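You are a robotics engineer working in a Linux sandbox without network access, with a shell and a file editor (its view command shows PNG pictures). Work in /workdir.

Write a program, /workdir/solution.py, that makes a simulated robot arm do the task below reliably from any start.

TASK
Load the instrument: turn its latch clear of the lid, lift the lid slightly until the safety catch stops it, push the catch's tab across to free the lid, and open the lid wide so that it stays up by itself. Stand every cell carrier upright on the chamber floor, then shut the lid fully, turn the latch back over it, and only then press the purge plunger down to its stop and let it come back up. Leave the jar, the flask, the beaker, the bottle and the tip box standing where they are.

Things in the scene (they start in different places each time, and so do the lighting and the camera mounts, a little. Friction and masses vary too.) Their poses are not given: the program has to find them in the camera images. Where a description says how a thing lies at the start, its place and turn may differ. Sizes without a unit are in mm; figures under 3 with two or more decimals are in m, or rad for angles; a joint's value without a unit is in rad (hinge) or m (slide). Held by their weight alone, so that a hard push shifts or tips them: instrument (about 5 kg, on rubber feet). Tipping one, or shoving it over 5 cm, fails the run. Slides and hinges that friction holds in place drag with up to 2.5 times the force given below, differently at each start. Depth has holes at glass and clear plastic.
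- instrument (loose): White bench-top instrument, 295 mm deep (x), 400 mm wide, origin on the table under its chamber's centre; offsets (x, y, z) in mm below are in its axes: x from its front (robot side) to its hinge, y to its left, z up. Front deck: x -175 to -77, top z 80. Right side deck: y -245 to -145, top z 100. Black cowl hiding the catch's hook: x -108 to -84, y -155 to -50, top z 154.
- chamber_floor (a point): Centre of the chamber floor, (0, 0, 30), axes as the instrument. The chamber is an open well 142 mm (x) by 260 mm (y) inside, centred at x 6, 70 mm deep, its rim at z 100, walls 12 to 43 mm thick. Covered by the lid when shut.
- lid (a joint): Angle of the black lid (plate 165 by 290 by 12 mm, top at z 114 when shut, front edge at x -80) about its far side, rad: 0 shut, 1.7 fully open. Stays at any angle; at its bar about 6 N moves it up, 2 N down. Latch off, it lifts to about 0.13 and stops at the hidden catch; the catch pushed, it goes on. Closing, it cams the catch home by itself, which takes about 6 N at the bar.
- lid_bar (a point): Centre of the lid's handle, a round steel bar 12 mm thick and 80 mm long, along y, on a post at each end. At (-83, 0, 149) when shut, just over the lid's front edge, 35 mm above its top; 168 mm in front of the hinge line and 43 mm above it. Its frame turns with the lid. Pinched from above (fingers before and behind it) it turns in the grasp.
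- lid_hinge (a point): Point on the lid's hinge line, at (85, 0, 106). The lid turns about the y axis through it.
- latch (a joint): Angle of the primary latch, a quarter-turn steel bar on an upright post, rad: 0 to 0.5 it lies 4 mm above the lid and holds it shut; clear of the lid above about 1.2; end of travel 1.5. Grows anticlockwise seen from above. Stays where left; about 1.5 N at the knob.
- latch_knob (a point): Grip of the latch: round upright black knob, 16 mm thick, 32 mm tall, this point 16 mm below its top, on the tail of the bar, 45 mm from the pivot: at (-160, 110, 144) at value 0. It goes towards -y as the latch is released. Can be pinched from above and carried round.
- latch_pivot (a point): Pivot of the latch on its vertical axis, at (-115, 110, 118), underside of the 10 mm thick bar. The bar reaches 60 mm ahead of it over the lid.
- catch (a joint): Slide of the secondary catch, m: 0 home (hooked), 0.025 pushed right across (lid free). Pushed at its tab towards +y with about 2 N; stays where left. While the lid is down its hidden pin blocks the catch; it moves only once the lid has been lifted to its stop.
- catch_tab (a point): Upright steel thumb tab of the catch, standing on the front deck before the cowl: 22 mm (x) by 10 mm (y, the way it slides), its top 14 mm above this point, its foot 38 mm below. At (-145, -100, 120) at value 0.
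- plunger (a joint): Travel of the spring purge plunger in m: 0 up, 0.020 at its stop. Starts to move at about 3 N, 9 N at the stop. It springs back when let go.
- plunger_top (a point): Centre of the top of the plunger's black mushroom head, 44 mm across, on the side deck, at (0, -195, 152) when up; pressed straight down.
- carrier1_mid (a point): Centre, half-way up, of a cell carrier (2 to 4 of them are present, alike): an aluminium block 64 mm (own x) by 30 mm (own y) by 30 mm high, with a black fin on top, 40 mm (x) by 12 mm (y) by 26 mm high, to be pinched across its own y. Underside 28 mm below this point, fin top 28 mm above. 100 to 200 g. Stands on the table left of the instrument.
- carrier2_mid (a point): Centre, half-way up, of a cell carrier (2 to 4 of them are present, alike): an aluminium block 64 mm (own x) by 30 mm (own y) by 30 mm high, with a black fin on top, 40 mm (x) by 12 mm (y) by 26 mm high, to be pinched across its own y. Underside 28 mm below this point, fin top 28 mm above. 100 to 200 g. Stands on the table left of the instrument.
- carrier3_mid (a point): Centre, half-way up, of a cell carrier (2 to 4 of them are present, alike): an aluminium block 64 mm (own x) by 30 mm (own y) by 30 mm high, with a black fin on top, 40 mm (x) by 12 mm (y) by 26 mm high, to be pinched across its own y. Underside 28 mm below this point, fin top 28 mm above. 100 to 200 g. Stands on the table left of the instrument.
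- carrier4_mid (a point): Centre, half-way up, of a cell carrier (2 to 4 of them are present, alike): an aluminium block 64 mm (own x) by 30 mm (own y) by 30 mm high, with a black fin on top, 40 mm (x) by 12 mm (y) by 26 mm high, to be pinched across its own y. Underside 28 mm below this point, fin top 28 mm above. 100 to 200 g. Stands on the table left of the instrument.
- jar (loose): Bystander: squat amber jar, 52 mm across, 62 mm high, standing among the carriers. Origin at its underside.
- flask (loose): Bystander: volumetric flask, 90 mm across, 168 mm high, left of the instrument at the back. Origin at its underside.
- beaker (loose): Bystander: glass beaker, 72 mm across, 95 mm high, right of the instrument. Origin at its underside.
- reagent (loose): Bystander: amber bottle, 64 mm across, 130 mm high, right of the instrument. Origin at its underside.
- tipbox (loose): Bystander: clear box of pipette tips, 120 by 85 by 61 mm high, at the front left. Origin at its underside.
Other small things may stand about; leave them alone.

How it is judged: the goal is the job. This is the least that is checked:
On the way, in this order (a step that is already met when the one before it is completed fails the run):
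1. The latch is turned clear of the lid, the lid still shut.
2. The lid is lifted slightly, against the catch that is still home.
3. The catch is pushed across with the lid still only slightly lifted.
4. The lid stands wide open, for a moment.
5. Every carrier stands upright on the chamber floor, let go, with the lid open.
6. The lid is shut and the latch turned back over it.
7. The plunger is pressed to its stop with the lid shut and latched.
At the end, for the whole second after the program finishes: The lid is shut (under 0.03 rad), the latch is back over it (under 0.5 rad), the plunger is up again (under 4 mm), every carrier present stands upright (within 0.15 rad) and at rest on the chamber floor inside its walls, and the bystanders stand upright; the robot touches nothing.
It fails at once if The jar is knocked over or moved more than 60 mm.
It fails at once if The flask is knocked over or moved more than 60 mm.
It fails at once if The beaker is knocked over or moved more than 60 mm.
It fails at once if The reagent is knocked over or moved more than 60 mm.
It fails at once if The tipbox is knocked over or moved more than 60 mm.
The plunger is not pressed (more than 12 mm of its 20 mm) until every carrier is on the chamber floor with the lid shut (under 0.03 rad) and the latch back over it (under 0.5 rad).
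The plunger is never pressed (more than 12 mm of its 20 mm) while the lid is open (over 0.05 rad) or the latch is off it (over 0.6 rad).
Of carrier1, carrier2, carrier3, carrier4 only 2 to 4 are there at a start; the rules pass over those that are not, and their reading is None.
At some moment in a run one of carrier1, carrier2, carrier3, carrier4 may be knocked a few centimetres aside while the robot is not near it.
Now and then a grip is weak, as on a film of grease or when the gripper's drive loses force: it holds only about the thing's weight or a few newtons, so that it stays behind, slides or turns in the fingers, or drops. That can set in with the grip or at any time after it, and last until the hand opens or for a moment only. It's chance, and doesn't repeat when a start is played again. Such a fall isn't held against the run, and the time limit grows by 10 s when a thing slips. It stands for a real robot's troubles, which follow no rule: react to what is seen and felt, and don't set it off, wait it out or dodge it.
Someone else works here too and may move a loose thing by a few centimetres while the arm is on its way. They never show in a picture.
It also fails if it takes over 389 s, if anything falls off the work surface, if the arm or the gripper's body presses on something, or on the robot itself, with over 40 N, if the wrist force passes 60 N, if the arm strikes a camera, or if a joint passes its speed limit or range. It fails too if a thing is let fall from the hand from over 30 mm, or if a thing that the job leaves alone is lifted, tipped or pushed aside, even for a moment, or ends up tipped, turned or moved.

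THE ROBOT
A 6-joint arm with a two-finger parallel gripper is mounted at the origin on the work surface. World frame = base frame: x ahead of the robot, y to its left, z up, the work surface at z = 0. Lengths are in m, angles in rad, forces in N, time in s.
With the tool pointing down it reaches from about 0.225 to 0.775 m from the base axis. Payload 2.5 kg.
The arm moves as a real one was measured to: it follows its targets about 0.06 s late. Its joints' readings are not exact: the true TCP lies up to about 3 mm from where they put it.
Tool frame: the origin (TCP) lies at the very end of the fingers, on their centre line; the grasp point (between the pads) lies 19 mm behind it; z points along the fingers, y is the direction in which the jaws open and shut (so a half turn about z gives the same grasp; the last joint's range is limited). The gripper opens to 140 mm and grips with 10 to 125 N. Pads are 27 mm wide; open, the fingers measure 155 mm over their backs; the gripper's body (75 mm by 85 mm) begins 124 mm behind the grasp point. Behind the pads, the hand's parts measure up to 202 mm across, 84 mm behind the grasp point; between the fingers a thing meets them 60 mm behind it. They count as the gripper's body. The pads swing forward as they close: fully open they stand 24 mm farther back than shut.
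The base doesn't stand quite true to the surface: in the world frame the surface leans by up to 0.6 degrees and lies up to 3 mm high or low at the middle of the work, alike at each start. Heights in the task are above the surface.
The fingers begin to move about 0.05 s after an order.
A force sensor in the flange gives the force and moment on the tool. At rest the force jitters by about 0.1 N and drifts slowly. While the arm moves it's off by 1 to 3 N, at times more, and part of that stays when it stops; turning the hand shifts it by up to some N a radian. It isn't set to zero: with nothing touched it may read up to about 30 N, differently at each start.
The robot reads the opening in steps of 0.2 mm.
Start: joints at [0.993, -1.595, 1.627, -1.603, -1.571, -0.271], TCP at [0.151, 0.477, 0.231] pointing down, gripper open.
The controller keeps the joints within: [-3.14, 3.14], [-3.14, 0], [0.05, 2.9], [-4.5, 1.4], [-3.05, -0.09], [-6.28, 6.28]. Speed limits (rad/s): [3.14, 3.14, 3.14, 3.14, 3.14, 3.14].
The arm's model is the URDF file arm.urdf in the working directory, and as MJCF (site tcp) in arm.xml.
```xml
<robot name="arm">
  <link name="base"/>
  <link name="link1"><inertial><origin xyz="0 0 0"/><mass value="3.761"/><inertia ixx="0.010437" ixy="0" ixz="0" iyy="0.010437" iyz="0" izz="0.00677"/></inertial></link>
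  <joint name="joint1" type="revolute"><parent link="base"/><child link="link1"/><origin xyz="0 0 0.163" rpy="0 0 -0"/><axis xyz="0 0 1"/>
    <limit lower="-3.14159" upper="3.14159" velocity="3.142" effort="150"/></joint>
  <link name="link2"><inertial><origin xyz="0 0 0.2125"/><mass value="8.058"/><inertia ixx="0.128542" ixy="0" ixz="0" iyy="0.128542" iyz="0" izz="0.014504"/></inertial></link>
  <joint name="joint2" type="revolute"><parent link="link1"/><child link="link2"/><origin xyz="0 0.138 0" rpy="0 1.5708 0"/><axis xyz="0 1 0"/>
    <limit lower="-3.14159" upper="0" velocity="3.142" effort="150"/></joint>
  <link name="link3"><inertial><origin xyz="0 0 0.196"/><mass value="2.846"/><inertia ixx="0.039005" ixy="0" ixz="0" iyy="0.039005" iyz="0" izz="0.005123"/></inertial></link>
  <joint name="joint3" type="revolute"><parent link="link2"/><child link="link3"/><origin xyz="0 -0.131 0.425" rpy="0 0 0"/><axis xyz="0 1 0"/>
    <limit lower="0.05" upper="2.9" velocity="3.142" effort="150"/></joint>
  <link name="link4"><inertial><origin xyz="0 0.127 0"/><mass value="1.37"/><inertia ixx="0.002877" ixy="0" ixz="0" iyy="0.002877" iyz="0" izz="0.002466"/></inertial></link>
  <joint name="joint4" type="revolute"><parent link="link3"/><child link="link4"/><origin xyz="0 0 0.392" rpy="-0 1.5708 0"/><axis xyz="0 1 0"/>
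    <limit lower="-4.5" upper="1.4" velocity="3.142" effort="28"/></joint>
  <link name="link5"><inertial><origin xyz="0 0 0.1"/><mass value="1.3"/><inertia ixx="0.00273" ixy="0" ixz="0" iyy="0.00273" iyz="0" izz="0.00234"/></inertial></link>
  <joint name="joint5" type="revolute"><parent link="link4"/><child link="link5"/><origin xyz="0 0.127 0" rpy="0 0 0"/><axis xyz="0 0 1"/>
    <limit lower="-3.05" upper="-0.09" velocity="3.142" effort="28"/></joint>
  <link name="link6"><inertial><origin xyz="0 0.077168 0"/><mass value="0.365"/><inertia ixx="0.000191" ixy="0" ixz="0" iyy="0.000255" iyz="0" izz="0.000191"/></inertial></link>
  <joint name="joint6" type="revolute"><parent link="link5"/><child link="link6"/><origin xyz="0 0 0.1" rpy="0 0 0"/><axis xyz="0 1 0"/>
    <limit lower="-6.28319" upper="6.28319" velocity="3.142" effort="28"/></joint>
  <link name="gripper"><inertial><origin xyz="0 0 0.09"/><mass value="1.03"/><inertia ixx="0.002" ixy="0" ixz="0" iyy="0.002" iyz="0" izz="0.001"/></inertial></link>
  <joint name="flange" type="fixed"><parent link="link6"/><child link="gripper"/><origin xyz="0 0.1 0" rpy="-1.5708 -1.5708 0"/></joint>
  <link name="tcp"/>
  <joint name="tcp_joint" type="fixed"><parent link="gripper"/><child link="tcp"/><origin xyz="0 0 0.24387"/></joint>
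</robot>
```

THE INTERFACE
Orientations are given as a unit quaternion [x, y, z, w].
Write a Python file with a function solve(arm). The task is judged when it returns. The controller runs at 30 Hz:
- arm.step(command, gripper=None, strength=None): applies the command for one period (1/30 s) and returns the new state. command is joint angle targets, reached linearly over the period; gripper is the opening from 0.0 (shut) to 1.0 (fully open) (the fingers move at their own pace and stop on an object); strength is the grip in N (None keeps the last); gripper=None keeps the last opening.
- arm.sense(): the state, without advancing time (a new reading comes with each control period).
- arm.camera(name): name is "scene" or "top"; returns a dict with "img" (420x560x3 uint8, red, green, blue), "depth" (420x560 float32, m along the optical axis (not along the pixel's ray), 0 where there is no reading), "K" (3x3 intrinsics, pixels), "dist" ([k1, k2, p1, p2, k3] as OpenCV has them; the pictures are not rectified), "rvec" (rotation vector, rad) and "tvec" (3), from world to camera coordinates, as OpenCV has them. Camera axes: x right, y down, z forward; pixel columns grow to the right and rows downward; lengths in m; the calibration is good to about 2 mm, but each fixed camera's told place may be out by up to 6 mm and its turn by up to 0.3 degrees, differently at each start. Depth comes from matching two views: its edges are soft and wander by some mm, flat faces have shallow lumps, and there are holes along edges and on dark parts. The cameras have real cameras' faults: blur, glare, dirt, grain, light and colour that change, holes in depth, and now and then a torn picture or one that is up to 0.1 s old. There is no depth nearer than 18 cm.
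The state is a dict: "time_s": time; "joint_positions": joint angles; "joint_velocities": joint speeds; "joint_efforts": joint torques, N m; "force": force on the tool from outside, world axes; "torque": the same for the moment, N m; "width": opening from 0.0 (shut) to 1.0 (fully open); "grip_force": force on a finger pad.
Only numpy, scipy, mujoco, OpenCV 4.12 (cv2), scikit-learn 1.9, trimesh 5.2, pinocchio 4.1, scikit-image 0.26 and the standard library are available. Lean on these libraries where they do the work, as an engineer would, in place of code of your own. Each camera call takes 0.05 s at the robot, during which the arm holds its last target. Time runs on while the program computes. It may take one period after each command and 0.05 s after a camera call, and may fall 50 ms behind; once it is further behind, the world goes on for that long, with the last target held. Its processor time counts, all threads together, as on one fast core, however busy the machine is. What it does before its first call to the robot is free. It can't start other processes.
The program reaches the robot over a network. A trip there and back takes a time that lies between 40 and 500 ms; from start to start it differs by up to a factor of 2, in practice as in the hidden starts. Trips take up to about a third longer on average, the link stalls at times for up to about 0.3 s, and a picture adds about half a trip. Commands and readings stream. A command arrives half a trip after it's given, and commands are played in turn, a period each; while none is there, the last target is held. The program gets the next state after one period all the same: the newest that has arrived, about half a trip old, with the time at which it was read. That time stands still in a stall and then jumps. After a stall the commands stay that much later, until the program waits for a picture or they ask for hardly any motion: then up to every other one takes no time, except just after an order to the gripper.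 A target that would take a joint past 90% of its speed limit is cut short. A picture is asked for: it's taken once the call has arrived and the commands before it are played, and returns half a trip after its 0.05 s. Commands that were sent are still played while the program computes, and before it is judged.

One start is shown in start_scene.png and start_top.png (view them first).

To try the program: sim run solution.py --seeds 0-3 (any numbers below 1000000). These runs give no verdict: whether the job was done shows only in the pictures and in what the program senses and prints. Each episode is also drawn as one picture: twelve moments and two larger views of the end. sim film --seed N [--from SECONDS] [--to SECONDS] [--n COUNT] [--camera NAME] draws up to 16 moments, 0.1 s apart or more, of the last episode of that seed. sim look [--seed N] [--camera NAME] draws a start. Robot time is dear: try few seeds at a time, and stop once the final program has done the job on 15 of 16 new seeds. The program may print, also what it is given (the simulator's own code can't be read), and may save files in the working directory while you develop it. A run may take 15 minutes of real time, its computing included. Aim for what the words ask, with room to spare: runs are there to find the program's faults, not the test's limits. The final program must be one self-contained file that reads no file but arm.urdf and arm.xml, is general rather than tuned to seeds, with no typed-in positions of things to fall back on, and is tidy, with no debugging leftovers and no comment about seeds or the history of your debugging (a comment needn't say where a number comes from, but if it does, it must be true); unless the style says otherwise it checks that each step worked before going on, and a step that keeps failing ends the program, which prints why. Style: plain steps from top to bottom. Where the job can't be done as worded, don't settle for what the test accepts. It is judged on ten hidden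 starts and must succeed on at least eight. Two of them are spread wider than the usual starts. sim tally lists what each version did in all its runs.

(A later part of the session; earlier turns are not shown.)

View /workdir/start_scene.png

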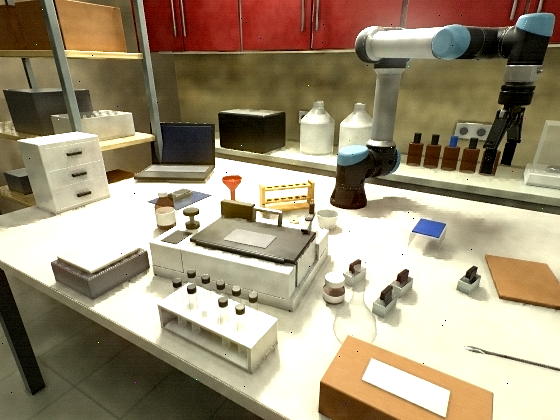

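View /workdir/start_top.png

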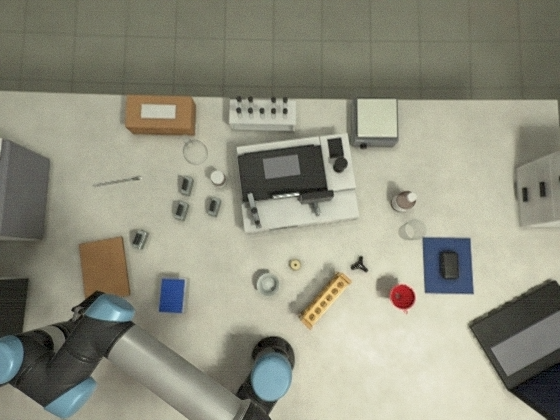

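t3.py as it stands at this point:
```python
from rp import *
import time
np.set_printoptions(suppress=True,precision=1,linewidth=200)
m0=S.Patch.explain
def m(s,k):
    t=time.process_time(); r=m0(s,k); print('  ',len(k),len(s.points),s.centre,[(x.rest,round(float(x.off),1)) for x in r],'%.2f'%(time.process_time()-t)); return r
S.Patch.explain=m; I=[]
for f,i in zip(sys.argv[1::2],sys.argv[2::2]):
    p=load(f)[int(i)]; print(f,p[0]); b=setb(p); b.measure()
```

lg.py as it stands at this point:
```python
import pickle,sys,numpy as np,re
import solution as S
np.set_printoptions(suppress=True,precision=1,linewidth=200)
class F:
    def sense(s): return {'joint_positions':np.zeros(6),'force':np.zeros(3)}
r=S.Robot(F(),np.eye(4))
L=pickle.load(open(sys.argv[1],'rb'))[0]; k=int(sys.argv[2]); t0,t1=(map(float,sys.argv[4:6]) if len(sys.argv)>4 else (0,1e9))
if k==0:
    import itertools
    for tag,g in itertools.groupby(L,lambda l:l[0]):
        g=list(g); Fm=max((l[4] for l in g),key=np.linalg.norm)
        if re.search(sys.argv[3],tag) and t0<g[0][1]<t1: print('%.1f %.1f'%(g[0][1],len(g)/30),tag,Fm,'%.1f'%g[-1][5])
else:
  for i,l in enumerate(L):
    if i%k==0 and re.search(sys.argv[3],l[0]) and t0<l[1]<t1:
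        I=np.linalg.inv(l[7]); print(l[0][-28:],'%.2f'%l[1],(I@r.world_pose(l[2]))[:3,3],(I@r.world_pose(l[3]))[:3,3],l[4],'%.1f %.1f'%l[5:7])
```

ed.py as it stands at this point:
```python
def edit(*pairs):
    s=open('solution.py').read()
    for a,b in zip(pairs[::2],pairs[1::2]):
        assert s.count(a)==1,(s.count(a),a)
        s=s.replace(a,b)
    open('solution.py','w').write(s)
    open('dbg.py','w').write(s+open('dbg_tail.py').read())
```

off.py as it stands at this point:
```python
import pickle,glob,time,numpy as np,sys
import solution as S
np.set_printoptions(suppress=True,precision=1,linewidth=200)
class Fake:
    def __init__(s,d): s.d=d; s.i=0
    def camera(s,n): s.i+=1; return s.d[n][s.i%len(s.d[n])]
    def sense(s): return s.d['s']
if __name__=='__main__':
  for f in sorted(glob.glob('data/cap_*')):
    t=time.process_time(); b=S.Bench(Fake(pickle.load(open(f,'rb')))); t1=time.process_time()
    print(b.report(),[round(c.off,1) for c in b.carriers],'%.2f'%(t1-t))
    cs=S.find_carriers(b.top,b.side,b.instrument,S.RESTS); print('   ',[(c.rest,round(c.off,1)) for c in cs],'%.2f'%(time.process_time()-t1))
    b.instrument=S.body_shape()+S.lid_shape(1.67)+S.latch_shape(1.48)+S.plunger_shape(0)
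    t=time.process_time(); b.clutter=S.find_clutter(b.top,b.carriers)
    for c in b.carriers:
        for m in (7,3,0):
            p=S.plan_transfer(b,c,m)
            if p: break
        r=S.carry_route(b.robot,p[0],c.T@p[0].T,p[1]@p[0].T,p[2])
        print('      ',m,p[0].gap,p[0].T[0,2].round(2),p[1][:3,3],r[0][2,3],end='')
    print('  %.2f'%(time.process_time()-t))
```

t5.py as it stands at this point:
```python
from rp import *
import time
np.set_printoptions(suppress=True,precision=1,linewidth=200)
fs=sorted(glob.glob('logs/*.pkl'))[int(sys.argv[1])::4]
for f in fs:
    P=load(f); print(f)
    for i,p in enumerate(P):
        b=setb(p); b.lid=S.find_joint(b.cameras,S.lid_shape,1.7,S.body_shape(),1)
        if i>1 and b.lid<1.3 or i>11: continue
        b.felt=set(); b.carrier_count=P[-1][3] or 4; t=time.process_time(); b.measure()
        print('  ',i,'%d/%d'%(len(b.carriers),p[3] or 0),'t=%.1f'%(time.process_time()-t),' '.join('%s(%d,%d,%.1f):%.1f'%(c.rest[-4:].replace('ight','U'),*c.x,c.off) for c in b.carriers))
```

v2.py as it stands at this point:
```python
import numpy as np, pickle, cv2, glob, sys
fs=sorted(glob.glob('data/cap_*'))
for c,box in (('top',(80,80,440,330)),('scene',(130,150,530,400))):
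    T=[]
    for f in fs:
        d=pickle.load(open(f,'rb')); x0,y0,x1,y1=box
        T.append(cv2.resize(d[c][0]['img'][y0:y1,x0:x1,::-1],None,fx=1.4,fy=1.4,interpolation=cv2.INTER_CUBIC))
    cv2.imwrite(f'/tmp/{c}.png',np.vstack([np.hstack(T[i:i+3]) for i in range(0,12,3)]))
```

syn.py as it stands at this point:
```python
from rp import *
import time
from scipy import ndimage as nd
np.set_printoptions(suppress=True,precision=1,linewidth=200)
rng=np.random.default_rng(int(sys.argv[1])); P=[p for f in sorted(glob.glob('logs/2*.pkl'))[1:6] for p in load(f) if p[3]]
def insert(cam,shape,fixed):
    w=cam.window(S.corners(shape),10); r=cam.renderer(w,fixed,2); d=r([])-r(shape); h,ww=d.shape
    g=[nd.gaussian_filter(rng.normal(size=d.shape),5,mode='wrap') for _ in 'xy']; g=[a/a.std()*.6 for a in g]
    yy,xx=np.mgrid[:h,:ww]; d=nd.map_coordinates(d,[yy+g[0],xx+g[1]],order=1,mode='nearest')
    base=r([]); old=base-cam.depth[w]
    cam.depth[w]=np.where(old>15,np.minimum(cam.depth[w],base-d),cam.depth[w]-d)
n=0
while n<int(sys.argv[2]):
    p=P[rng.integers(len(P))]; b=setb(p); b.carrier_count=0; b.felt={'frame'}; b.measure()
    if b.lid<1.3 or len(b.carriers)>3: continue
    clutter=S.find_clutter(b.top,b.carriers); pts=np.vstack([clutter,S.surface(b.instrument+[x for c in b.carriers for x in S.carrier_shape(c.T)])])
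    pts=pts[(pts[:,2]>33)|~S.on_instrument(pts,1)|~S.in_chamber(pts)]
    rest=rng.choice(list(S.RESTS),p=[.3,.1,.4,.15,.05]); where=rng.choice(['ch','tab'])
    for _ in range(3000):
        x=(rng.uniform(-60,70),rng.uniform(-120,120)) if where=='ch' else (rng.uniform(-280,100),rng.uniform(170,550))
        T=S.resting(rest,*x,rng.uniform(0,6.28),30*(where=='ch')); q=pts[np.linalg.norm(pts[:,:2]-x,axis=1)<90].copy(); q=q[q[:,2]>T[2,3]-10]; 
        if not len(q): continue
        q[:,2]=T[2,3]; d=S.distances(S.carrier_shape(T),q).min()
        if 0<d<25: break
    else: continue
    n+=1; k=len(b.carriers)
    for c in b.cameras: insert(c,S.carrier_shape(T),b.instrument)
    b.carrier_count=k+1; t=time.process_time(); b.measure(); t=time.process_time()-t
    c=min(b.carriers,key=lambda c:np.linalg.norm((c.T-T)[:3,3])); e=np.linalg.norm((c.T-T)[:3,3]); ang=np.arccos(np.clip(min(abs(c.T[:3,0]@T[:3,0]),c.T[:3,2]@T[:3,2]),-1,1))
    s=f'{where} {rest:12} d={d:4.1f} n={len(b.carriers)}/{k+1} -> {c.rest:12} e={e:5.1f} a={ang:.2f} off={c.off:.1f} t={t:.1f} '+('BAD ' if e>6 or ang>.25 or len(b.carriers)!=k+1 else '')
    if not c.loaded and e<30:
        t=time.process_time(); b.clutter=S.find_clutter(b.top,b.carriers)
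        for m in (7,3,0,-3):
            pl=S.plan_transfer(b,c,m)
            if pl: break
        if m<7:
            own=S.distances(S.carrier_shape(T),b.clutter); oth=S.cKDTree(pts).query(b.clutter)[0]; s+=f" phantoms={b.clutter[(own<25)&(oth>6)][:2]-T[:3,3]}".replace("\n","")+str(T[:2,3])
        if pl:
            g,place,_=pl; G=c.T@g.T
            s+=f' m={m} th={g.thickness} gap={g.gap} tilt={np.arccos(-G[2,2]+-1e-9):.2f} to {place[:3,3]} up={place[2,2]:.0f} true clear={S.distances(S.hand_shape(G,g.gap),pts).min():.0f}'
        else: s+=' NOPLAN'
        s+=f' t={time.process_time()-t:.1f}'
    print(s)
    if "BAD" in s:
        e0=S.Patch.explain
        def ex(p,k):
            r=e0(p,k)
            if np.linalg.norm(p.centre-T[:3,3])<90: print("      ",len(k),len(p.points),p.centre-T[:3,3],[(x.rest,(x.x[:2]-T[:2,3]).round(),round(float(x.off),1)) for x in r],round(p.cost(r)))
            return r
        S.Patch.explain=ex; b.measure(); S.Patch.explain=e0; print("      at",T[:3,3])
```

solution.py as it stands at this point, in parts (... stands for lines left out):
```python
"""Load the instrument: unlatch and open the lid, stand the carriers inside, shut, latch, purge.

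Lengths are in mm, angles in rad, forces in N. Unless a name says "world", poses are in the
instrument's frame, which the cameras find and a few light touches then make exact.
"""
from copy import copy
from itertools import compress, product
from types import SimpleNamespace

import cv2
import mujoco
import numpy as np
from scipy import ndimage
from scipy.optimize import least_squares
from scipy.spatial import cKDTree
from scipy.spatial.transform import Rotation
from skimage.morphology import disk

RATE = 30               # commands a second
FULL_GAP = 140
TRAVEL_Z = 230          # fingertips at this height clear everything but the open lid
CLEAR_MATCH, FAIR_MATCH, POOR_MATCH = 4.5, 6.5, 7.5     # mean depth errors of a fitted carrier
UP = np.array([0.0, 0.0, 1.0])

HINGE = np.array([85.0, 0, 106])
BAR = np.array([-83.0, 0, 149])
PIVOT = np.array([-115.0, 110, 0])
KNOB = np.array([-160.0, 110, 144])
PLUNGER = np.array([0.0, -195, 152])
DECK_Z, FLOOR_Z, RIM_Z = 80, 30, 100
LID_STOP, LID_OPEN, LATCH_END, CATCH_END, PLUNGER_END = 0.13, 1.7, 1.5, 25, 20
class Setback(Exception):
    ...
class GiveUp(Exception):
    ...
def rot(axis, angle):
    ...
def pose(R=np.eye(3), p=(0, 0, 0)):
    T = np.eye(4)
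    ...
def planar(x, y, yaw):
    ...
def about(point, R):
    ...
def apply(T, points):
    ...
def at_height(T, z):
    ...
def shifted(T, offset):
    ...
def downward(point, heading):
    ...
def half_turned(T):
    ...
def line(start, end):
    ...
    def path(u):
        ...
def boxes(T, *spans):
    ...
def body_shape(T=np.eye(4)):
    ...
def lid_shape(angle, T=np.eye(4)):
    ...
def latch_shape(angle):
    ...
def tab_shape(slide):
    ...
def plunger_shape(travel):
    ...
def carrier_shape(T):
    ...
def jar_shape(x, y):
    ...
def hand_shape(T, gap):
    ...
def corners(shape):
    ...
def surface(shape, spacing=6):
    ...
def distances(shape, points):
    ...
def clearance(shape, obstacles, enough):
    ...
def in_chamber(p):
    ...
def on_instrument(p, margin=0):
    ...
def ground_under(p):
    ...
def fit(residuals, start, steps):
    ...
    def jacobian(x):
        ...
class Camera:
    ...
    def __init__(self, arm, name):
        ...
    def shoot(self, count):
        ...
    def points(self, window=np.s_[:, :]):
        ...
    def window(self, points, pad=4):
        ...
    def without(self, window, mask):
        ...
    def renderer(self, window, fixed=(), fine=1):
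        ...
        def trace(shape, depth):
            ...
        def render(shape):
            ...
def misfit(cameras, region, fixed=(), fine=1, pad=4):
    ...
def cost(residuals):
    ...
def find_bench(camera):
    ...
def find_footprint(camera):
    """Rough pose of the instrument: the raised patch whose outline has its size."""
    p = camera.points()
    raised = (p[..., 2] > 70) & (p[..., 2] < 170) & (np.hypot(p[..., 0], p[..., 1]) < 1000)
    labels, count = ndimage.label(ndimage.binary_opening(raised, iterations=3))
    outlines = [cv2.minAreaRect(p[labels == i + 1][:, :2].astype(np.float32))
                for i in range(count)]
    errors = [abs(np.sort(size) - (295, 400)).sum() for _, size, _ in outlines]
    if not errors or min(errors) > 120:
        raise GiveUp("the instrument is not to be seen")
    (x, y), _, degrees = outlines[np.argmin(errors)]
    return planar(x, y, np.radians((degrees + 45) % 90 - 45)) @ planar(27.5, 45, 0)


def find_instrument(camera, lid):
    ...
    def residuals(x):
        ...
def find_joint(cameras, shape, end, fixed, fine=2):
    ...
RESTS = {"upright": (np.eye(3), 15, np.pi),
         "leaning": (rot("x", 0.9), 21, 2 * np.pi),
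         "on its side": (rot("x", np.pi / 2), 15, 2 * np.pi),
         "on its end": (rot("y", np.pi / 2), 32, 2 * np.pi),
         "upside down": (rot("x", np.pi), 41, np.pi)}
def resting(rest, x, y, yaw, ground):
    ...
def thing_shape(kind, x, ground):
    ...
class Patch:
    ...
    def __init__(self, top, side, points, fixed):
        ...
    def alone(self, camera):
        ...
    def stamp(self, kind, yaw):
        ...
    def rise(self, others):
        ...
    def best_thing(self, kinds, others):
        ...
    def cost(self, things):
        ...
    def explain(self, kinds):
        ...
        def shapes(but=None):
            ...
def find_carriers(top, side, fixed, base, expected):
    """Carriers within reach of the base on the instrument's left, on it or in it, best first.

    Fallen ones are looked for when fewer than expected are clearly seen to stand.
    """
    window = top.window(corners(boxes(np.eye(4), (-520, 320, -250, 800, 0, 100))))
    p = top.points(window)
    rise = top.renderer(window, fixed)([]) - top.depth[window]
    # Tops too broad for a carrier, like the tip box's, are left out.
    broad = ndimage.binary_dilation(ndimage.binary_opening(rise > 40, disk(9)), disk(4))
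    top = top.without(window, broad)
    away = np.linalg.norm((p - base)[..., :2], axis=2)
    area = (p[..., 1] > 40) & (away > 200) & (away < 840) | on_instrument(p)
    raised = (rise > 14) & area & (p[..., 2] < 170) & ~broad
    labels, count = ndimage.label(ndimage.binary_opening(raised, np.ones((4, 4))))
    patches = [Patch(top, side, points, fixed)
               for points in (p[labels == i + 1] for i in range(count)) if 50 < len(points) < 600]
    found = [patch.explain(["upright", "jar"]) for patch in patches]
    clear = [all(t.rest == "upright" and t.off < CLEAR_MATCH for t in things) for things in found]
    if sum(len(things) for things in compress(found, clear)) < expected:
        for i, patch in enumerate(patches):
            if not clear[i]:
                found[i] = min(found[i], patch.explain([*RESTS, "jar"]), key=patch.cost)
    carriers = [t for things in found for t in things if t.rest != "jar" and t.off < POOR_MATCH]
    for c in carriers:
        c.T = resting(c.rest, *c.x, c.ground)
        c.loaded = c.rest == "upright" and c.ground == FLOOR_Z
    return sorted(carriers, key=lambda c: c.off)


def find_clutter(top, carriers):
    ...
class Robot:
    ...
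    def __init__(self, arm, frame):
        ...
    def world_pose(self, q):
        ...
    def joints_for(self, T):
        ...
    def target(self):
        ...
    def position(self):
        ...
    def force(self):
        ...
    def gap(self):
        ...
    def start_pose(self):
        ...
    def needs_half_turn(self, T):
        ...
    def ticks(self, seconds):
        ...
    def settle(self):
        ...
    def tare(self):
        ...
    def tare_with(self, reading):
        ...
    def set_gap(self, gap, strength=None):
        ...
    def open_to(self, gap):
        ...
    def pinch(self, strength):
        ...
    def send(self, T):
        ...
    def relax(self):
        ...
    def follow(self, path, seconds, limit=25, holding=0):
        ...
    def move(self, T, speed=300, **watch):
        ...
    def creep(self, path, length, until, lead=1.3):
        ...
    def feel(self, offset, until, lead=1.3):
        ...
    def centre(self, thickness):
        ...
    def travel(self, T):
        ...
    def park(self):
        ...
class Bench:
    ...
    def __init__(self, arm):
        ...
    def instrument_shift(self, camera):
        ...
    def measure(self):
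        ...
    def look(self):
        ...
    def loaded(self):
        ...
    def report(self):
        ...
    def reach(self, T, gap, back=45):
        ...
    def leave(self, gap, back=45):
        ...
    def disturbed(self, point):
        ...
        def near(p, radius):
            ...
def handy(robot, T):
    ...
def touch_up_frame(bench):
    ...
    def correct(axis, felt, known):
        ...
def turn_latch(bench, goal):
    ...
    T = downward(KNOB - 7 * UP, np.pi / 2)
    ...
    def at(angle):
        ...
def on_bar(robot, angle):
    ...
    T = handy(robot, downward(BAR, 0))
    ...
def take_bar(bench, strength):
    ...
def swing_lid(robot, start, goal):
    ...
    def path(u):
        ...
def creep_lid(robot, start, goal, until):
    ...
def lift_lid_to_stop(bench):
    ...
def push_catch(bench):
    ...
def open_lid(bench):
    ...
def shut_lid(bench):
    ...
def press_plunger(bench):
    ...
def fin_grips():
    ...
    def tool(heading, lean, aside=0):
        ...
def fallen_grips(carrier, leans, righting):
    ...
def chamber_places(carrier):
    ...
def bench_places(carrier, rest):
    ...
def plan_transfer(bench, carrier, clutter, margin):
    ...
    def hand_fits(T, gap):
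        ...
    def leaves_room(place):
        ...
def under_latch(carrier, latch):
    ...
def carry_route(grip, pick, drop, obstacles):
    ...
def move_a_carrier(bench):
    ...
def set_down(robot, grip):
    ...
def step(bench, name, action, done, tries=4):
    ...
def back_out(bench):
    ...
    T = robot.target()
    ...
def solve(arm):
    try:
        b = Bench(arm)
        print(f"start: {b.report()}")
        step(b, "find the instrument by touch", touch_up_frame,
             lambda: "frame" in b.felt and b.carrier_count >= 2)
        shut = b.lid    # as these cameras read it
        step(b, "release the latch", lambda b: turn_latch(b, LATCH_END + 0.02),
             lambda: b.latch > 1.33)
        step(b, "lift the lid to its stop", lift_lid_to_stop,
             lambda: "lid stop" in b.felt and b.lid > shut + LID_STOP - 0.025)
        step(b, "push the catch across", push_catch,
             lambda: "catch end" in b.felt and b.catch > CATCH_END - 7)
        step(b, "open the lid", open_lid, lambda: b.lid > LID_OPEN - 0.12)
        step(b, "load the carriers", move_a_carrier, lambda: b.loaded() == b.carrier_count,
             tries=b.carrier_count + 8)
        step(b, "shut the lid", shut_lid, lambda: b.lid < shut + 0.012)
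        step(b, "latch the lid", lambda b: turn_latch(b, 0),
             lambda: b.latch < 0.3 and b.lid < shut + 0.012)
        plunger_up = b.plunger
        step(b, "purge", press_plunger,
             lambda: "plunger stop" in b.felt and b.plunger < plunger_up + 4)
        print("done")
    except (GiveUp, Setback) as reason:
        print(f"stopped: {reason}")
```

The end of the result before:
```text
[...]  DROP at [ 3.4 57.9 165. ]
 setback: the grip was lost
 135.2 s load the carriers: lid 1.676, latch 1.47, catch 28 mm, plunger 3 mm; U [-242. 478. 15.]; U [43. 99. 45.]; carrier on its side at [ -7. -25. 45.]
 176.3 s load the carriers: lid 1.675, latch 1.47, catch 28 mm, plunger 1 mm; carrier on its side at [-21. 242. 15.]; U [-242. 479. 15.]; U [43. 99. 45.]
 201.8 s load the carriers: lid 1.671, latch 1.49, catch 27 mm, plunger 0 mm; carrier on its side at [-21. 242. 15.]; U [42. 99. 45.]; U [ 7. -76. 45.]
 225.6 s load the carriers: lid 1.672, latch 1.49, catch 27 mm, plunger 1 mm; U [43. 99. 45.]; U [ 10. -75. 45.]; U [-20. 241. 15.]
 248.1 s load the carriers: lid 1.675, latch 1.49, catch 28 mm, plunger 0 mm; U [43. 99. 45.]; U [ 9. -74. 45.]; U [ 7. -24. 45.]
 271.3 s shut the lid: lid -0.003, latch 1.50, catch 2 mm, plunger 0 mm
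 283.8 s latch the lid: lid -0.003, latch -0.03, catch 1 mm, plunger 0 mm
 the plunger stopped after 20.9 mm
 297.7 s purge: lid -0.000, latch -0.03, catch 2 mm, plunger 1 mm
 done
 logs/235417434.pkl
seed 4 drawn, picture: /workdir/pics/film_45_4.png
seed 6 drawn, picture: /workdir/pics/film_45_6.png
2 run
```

```bash
cd /workdir; export OMP_NUM_THREADS=1 OPENBLAS_NUM_THREADS=1; python t3.py logs/235653732.pkl 7 logs/235653732.pkl 10 logs/231127137.pkl 5; python lg.py logs/235653732.pkl 0 . 133 176 | awk '$2>0.9'
```

```text
logs/235653732.pkl 132.9583
   2 210 [213.4 148.3  52.5] [('jar', 12.2), ('jar', 7.7), ('jar', 9.9)] 2.32
   2 243 [16.9 55.6 55.3] [('jar', 7.6)] 0.17
   2 208 [-22.9 192.7  25.9] [('upright', 7.4)] 0.15
   2 154 [-154.8  357.2   53.3] [('jar', 3.7)] 0.20
   2 67 [-367.2  113.5   24.6] [('upright', 10.3)] 0.19
   6 210 [213.4 148.3  52.5] [('upside down', 7.3), ('upside down', 8.3), ('on its end', 9.0)] 9.49
   6 243 [16.9 55.6 55.3] [('on its side', 2.5)] 0.73
   6 208 [-22.9 192.7  25.9] [('on its side', 2.9)] 0.75
   6 154 [-154.8  357.2   53.3] [('jar', 3.7)] 0.77
   6 67 [-367.2  113.5   24.6] [('upright', 10.5)] 0.72
logs/235653732.pkl 242.9583
   2 235 [212.2 152.6  54.4] [('jar', 8.1), ('jar', 13.5), ('jar', 9.1)] 2.32
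   2 124 [-98.7 238.7  34.9] [('upright', 3.0)] 0.17
   2 147 [-153.9  356.    53.9] [('jar', 4.2)] 0.17
   2 205 [-186.9  236.6   25.1] [('upright', 7.7)] 0.17
   2 82 [-365.8  114.8   24.7] [('upright', 10.4)] 0.19
   6 235 [212.2 152.6  54.4] [('jar', 5.9), ('upside down', 10.7), ('upside down', 6.1)] 9.95
   6 147 [-153.9  356.    53.9] [('jar', 4.2)] 0.74
   6 205 [-186.9  236.6   25.1] [('on its side', 2.6)] 0.76
   6 82 [-365.8  114.8   24.7] [('upright', 10.2)] 0.74
logs/231127137.pkl 86.55
   2 169 [-163.3  522.6   35.7] [('upright', 2.9)] 0.19
   2 128 [-178.5  445.8   34.5] [('upright', 3.2)] 0.18
   2 178 [-197.   332.8   53.3] [('jar', 3.6)] 0.19
   2 116 [-191.8  253.1   35. ] [('upright', 3.3)] 0.17
   2 129 [-257.9  385.7   34.3] [('upright', 3.1)] 0.17
   2 94 [-403.3   72.5   25.2] [('upright', 10.4)] 0.18
145.1 2.2 move_a_carrier/travel/move [-10.1   9.4  -0.6] 69.9
148.0 1.1 move_a_carrier/move [-0.6  0.3  2. ] 69.9
149.1 10.6 move_a_carrier/feel/creep [0.4 1.  0.2] 69.9
160.3 5.7 move_a_carrier/move [ 1.2  1.3 -4. ] 54.1
166.5 3.9 move_a_carrier/set_down/feel/creep [-1.9 -0.2 12.2] 54.1
171.4 3.1 look/park/travel/move [-0.6  0.5  3.4] 69.9
```

```bash
cd /workdir; python - <<'E'
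from ed import edit
s=open('solution.py').read()
a=s.index('    away = np.linalg.norm((p - base)'); b=s.index('    carriers = [t for things in found')
edit(s[a:b],'''    raised = (rise > 14) & ((p[..., 1] > 40) | on_instrument(p)) & (p[..., 2] < 170) & ~broad
    labels, count = ndimage.label(ndimage.binary_opening(raised, np.ones((4, 4))))
    patches = [Patch(top, side, points, fixed)
               for points in (p[labels == i + 1] for i in range(count))
               if 50 < len(points) < 600 and 200 < np.hypot(*(points.mean(0) - base)[:2]) < REACH]
    found = [patch.explain(["upright", "jar"]) for patch in patches]

    def doubt(things):
        return max(t.off for t in things)

    for i in sorted(range(len(found)), key=lambda i: doubt(found[i])):
        clear = [t for things in found if doubt(things) < CLEAR_MATCH for t in things]
        if sum(t.rest != "jar" for t in clear) >= expected:
            break
        if doubt(found[i]) >= CLEAR_MATCH or any(t.rest == "jar" for t in found[i]):
            found[i] = min(found[i], patches[i].explain([*RESTS, "jar"]), key=patches[i].cost)
''',
'import compress, product','import product',
'''FULL_GAP = 140
''','''FULL_GAP = 140
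REACH = 800
''',
'''    """Rough pose of the instrument: the raised patch whose outline has its size."""
    p = camera.points()
    raised = (p[..., 2] > 70) & (p[..., 2] < 170) &''','''    """Rough pose of the instrument: the patch at lid height with the size of lid and side deck."""
    p = camera.points()
    raised = (p[..., 2] > 89) & (p[..., 2] < 135) &''',
'(295, 400)','(200, 390)','planar(27.5, 45, 0)','planar(-20, 50, 0)',
'b.carrier_count + 8','b.carrier_count + 12')
E
cat > t6.py <<'E'
import off,pickle,glob,solution as S,numpy as np
f0=S.find_instrument
def f(c,l):
    r=f0(c,l); print(r[:2,3].round(),round(r[1,0],3),end=' '); return r
S.find_instrument=f
for n in sorted(glob.glob('data/cap_*')):
    b=S.Bench(off.Fake(pickle.load(open(n,'rb')))); print(b.carrier_count,[round(float(c.off),1) for c in b.carriers])
E
export OMP_NUM_THREADS=1 OPENBLAS_NUM_THREADS=1; python t6.py
sed -i 's/b.clutter=S/clutter=S/; s/plan_transfer(b,c,m)/plan_transfer(b,c,clutter,m)/; s/b\.clutter/clutter/g' syn.py
for i in 1 2 3 4; do python syn.py 2$i 20 > /tmp/s$i 2>&1 & done; wait; cat /tmp/s[1-4] | grep -e BAD -e '^     ' -e Err -e NOPLAN| sed 's/array//g' | cut -c1-190; cat /tmp/s[1-4] | grep -c n=; sed -i 's/i>11/i>14/' t5.py; for i in 0 1 2 3; do python t5.py $i > /tmp/s$i 2>&1 & done; wait; cat /tmp/s[0-3] | awk '/^logs/{f=$1;next} {split($2,a,"/"); t=substr($3,3)+0; n++; if((a[1]!=a[2]&&a[2]>0)||t>3.5||$0~/:[6-9]\./) print f,$0} END{print n}'
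```

```text
[33. -2.] -0.03 [25. -2.] -0.029 [-0. -0.] 0.001 3 [3.1, 3.1, 3.5]
[29.  1.] -0.04 [ 36. -10.] -0.054 [0. 0.] -0.0 2 [2.2, 3.2]
[31. -1.] -0.034 [21. -0.] -0.034 [ 0. -0.] -0.001 4 [2.3, 2.4, 2.6, 2.6]
[32. -2.] -0.014 [35. -2.] -0.011 [ 0. -0.] -0.0 2 [3.1, 3.1]
[25. -2.] -0.088 [28. -5.] -0.085 [ 0. -0.] -0.0 2 [2.8, 2.8]
[29.  2.] -0.037 [31.  5.] -0.042 [0. 0.] 0.0 2 [2.6, 3.2]
[27. -1.] -0.024 [35.  1.] -0.026 [ 1. -0.] -0.002 3 [2.6, 3.3, 3.5]
[31. -1.] -0.008 [29.  1.] -0.012 [-0. -0.] 0.0 4 [2.4, 2.6, 2.6, 3.2]
[35. -0.] 0.0 [25.  2.] 0.0 [0. 0.] 0.0 4 [2.7, 3.0, 3.6, 3.7]
[32.  1.] -0.011 [40.  4.] -0.017 [0. 0.] 0.0 4 [2.4, 2.6, 2.6, 3.7]
[31.  0.] 0.001 [33.  6.] -0.003 [ 0. -0.] -0.0 2 [2.3, 3.3]
[32. -1.] -0.036 [39. -3.] -0.036 [-0.  0.] 0.001 4 [2.6, 2.9, 3.0, 4.8]
ch leaning      d= 0.2 n=4/4 -> leaning      e=  2.9 a=0.04 off=3.0 t=7.8  phantoms=[][ 5.8 66.9] NOPLAN t=0.1
ch on its end   d= 4.3 n=4/4 -> on its end   e=  0.3 a=0.06 off=3.9 t=4.2  phantoms=[][-36.    5.8] NOPLAN t=0.2
tab upright      d=16.8 n=3/4 -> upright      e=222.9 a=0.93 off=3.5 t=1.7 BAD 
      at [ 69.  374.6  15. ]
ch on its side  d= 0.8 n=4/4 -> on its side  e=  5.2 a=0.10 off=3.5 t=2.5  phantoms=[][-21.7  88. ] NOPLAN t=0.2
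tab upright      d=14.4 n=3/4 -> upright      e=281.7 a=1.00 off=2.4 t=1.7 BAD 
      at [ 62.4 539.8  15. ]
ch on its side  d= 5.0 n=4/4 -> on its side  e=  3.3 a=0.01 off=2.7 t=3.2  phantoms=[][-26.5  75.8] NOPLAN t=0.2
ch upright      d= 9.0 n=4/4 -> upright      e= 23.2 a=0.51 off=6.6 t=12.3 BAD 
       2 229 [ 7.4  4.1 20.7] [('upright', ([18.,  3.]), 7.4), ('jar', ([-38.,  13.]), 7.3)] 429
       2 122 [ 28.7 -54.3  21.1] [('upright', ([ 27., -56.]), 3.7)] 173
       6 229 [ 7.4  4.1 20.7] [('upright', ([23.,  2.]), 6.6), ('on its side', ([-35.,  19.]), 7.9), ('on its side', ([-45.,  29.]), inf)] 419
      at [-20.8  33.3  45. ]
ch upright      d=15.9 n=4/4 -> upright      e= 13.4 a=1.07 off=5.0 t=7.6 BAD 
       2 209 [ 4.8 -0.3 21. ] [('jar', ([-7., 10.]), 8.4), ('upright', ([ 16., -10.]), 6.0)] 444
       2 122 [ 17.4 -64.2  21.1] [('upright', ([ 15., -66.]), 3.6)] 175
       6 209 [ 4.8 -0.3 21. ] [('on its side', ([-1.,  0.]), 8.0), ('upright', ([13., -5.]), 5.0)] 442
      at [-9.5 43.2 45. ]
ch on its end   d= 5.6 n=4/4 -> upright      e= 50.0 a=1.57 off=5.1 t=8.5 BAD 
       2 293 [19.4 13.1 10.7] [('upright', ([44., 16.]), 5.3), ('upright', ([ 4., 14.]), 9.1), ('upright', ([-7.,  4.]), 8.6)] 546
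       2 122 [ 47.9 -41.5   4.1] [('upright', ([ 46., -43.]), 3.7)] 169
       6 293 [19.4 13.1 10.7] [('on its end', ([-3.,  1.]), 5.1), ('upright', ([44., 16.]), 5.1)] 359
      at [-40.   20.5  62. ]
ch on its side  d= 0.1 n=4/4 -> on its side  e=  0.3 a=0.11 off=3.9 t=2.5  phantoms=[][32.2 97.3] NOPLAN t=0.3
tab upright      d= 4.3 n=3/4 -> upright      e=517.4 a=0.40 off=3.6 t=1.6 BAD 
      at [ 56.7 529.   15. ]
tab on its end   d= 6.9 n=3/4 -> upright      e=398.5 a=1.57 off=3.6 t=1.6 BAD 
      at [ 95.4 402.9  32. ]
tab on its side  d=19.5 n=3/4 -> upright      e=183.2 a=1.57 off=3.5 t=1.8 BAD 
      at [ 22.8 386.   15. ]
ch on its end   d= 2.5 n=4/4 -> upright      e= 65.9 a=1.57 off=4.4 t=1.4 BAD 
       2 112 [ 34.9 -53.8   4.3] [('upright', ([ 33., -55.]), 4.4)] 185
       2 173 [-5.3  8.7 13.5] [('upright', ([-4., 10.]), 10.4)] 471
      at [-27.3  90.9  62. ]
ch on its side  d= 4.9 n=4/4 -> upright      e= 19.6 a=1.57 off=5.2 t=12.5 BAD 
       2 273 [ 5.9 10.8 16.4] [('upright', ([11., 16.]), 5.2), ('upright', ([0., 0.]), 5.6)] 400
       2 122 [ 14.4 -43.5  21.1] [('upright', ([ 12., -45.]), 4.0)] 180
       6 273 [ 5.9 10.8 16.4] [('leaning', ([2., 2.]), 6.7), ('on its side', ([-83.,  47.]), inf), ('on its side', ([-79.,   8.]), inf)] 478
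      at [-6.5 22.5 45. ]
tab on its end   d=17.8 n=3/4 -> upright      e=220.9 a=1.57 off=3.5 t=1.7 BAD 
      at [ 70.1 359.2  32. ]
tab on its side  d= 9.3 n=3/4 -> upright      e=258.7 a=1.57 off=2.5 t=1.6 BAD 
      at [ 74.9 442.8  15. ]
tab on its side  d= 6.5 n=3/4 -> upright      e=485.3 a=1.57 off=3.6 t=1.6 BAD 
      at [ 58.2 496.5  15. ]
ch leaning      d= 9.9 n=4/4 -> leaning      e=  1.9 a=0.03 off=3.9 t=3.2  phantoms=[][-18.8  85.9] NOPLAN t=0.1
ch upright      d=13.6 n=3/4 -> upright      e= 53.9 a=0.36 off=3.7 t=3.5 BAD 
       2 216 [-1.7  1.  20.3] [('upright', ([-3., -1.]), 7.6)] 384
       2 122 [  7.8 -52.3  21.1] [('upright', ([  6., -54.]), 3.7)] 171
       6 216 [-1.7  1.  20.3] [('upright', ([-3., -1.]), 7.6)] 382
      at [ 0.1 31.3 45. ]
tab upright      d=17.4 n=3/4 -> upright      e=253.6 a=0.68 off=2.5 t=1.6 BAD 
      at [ 65.5 462.3  15. ]
80
logs/229231577.pkl    0 4/0 t=3.6 U(-122,341,0.2):2.6 U(-95,468,3.8):3.0 U(-248,521,2.3):3.4 U(21,441,0.3):3.8
logs/229231577.pkl    1 4/0 t=3.7 U(-95,468,3.8):2.8 U(21,442,3.5):3.0 U(-248,520,2.3):3.3 U(-123,341,3.4):3.5
logs/229231577.pkl    5 4/4 t=3.6 U(-95,469,0.6):2.5 U(-172,389,0.3):2.7 U(21,441,0.3):3.5 U(-248,520,-0.8):3.9
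logs/229231577.pkl    6 4/4 t=3.7 U(3,-88,3.1):2.5 U(-115,459,3.7):2.7 U(-248,520,2.3):3.6 U(20,441,3.5):3.8
logs/229231577.pkl    7 4/4 t=3.7 U(-115,459,0.7):2.4 U(1,-88,-0.1):2.8 U(-248,521,2.2):3.4 U(6,-36,3.2):4.3
logs/234864502.pkl    5 3/3 t=4.2 U(-12,542,2.9):2.6 U(-126,557,2.8):2.8 U(31,466,-0.1):4.7
logs/231127137.pkl    7 4/4 t=3.6 U(-173,452,0.0):3.0 U(-163,529,3.0):3.1 U(1,-35,3.2):3.7 U(5,-85,3.1):4.2
logs/232682371.pkl    8 4/4 t=4.1 U(6,-33,3.1):3.3 U(1,-84,3.2):3.8 U(-137,338,-0.0):4.7 U(-277,359,4.0):4.7
logs/232704730.pkl    6 2/2 t=4.4 side(21,399,3.9):2.6 U(-294,521,0.5):2.6
logs/232704730.pkl    7 2/2 t=4.0 side(21,399,3.9):2.8  end(-262,441,0.0):3.5
logs/234807052.pkl    1 4/4 t=5.3 U(-75,518,0.3):3.1 U(-172,505,3.5):3.2 U(45,420,0.4):3.2 U(-222,600,3.1):3.2
logs/229222191.pkl    5 4/3 t=1.3 U(97,373,-0.4):2.4 U(-216,468,2.9):2.9 U(-154,333,-0.8):3.0 U(-62,353,2.7):3.2
logs/229222191.pkl    6 4/3 t=1.4 U(96,373,-0.4):2.4 U(-52,365,-0.4):3.1 U(-155,333,2.4):3.1 U(-217,467,2.9):3.4
logs/229222191.pkl    7 4/3 t=1.3 U(96,373,-0.4):2.6 U(-52,365,2.7):2.8 U(4,-86,3.2):3.3 U(-216,468,2.9):3.3
logs/229222191.pkl    8 4/3 t=1.3 U(96,373,-0.4):2.3 U(-216,467,-0.2):3.3 U(3,-87,3.1):3.5 U(6,-38,-0.0):3.6
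logs/229222191.pkl    9 4/3 t=1.4 U(4,-87,-0.0):3.4 U(-217,467,-0.2):4.0 U(4,8,3.2):4.1 U(6,-37,0.0):4.3
logs/235653732.pkl    9 2/2 t=4.9 side(-102,240,3.1):2.4 side(-179,238,4.7):2.4
logs/235653732.pkl    11 2/2 t=4.1 side(-178,239,4.8):2.5 U(-100,240,-0.0):3.1
logs/235653732.pkl    13 2/2 t=4.9 side(-7,86,2.9):2.5 side(-179,240,4.7):2.5
224
```

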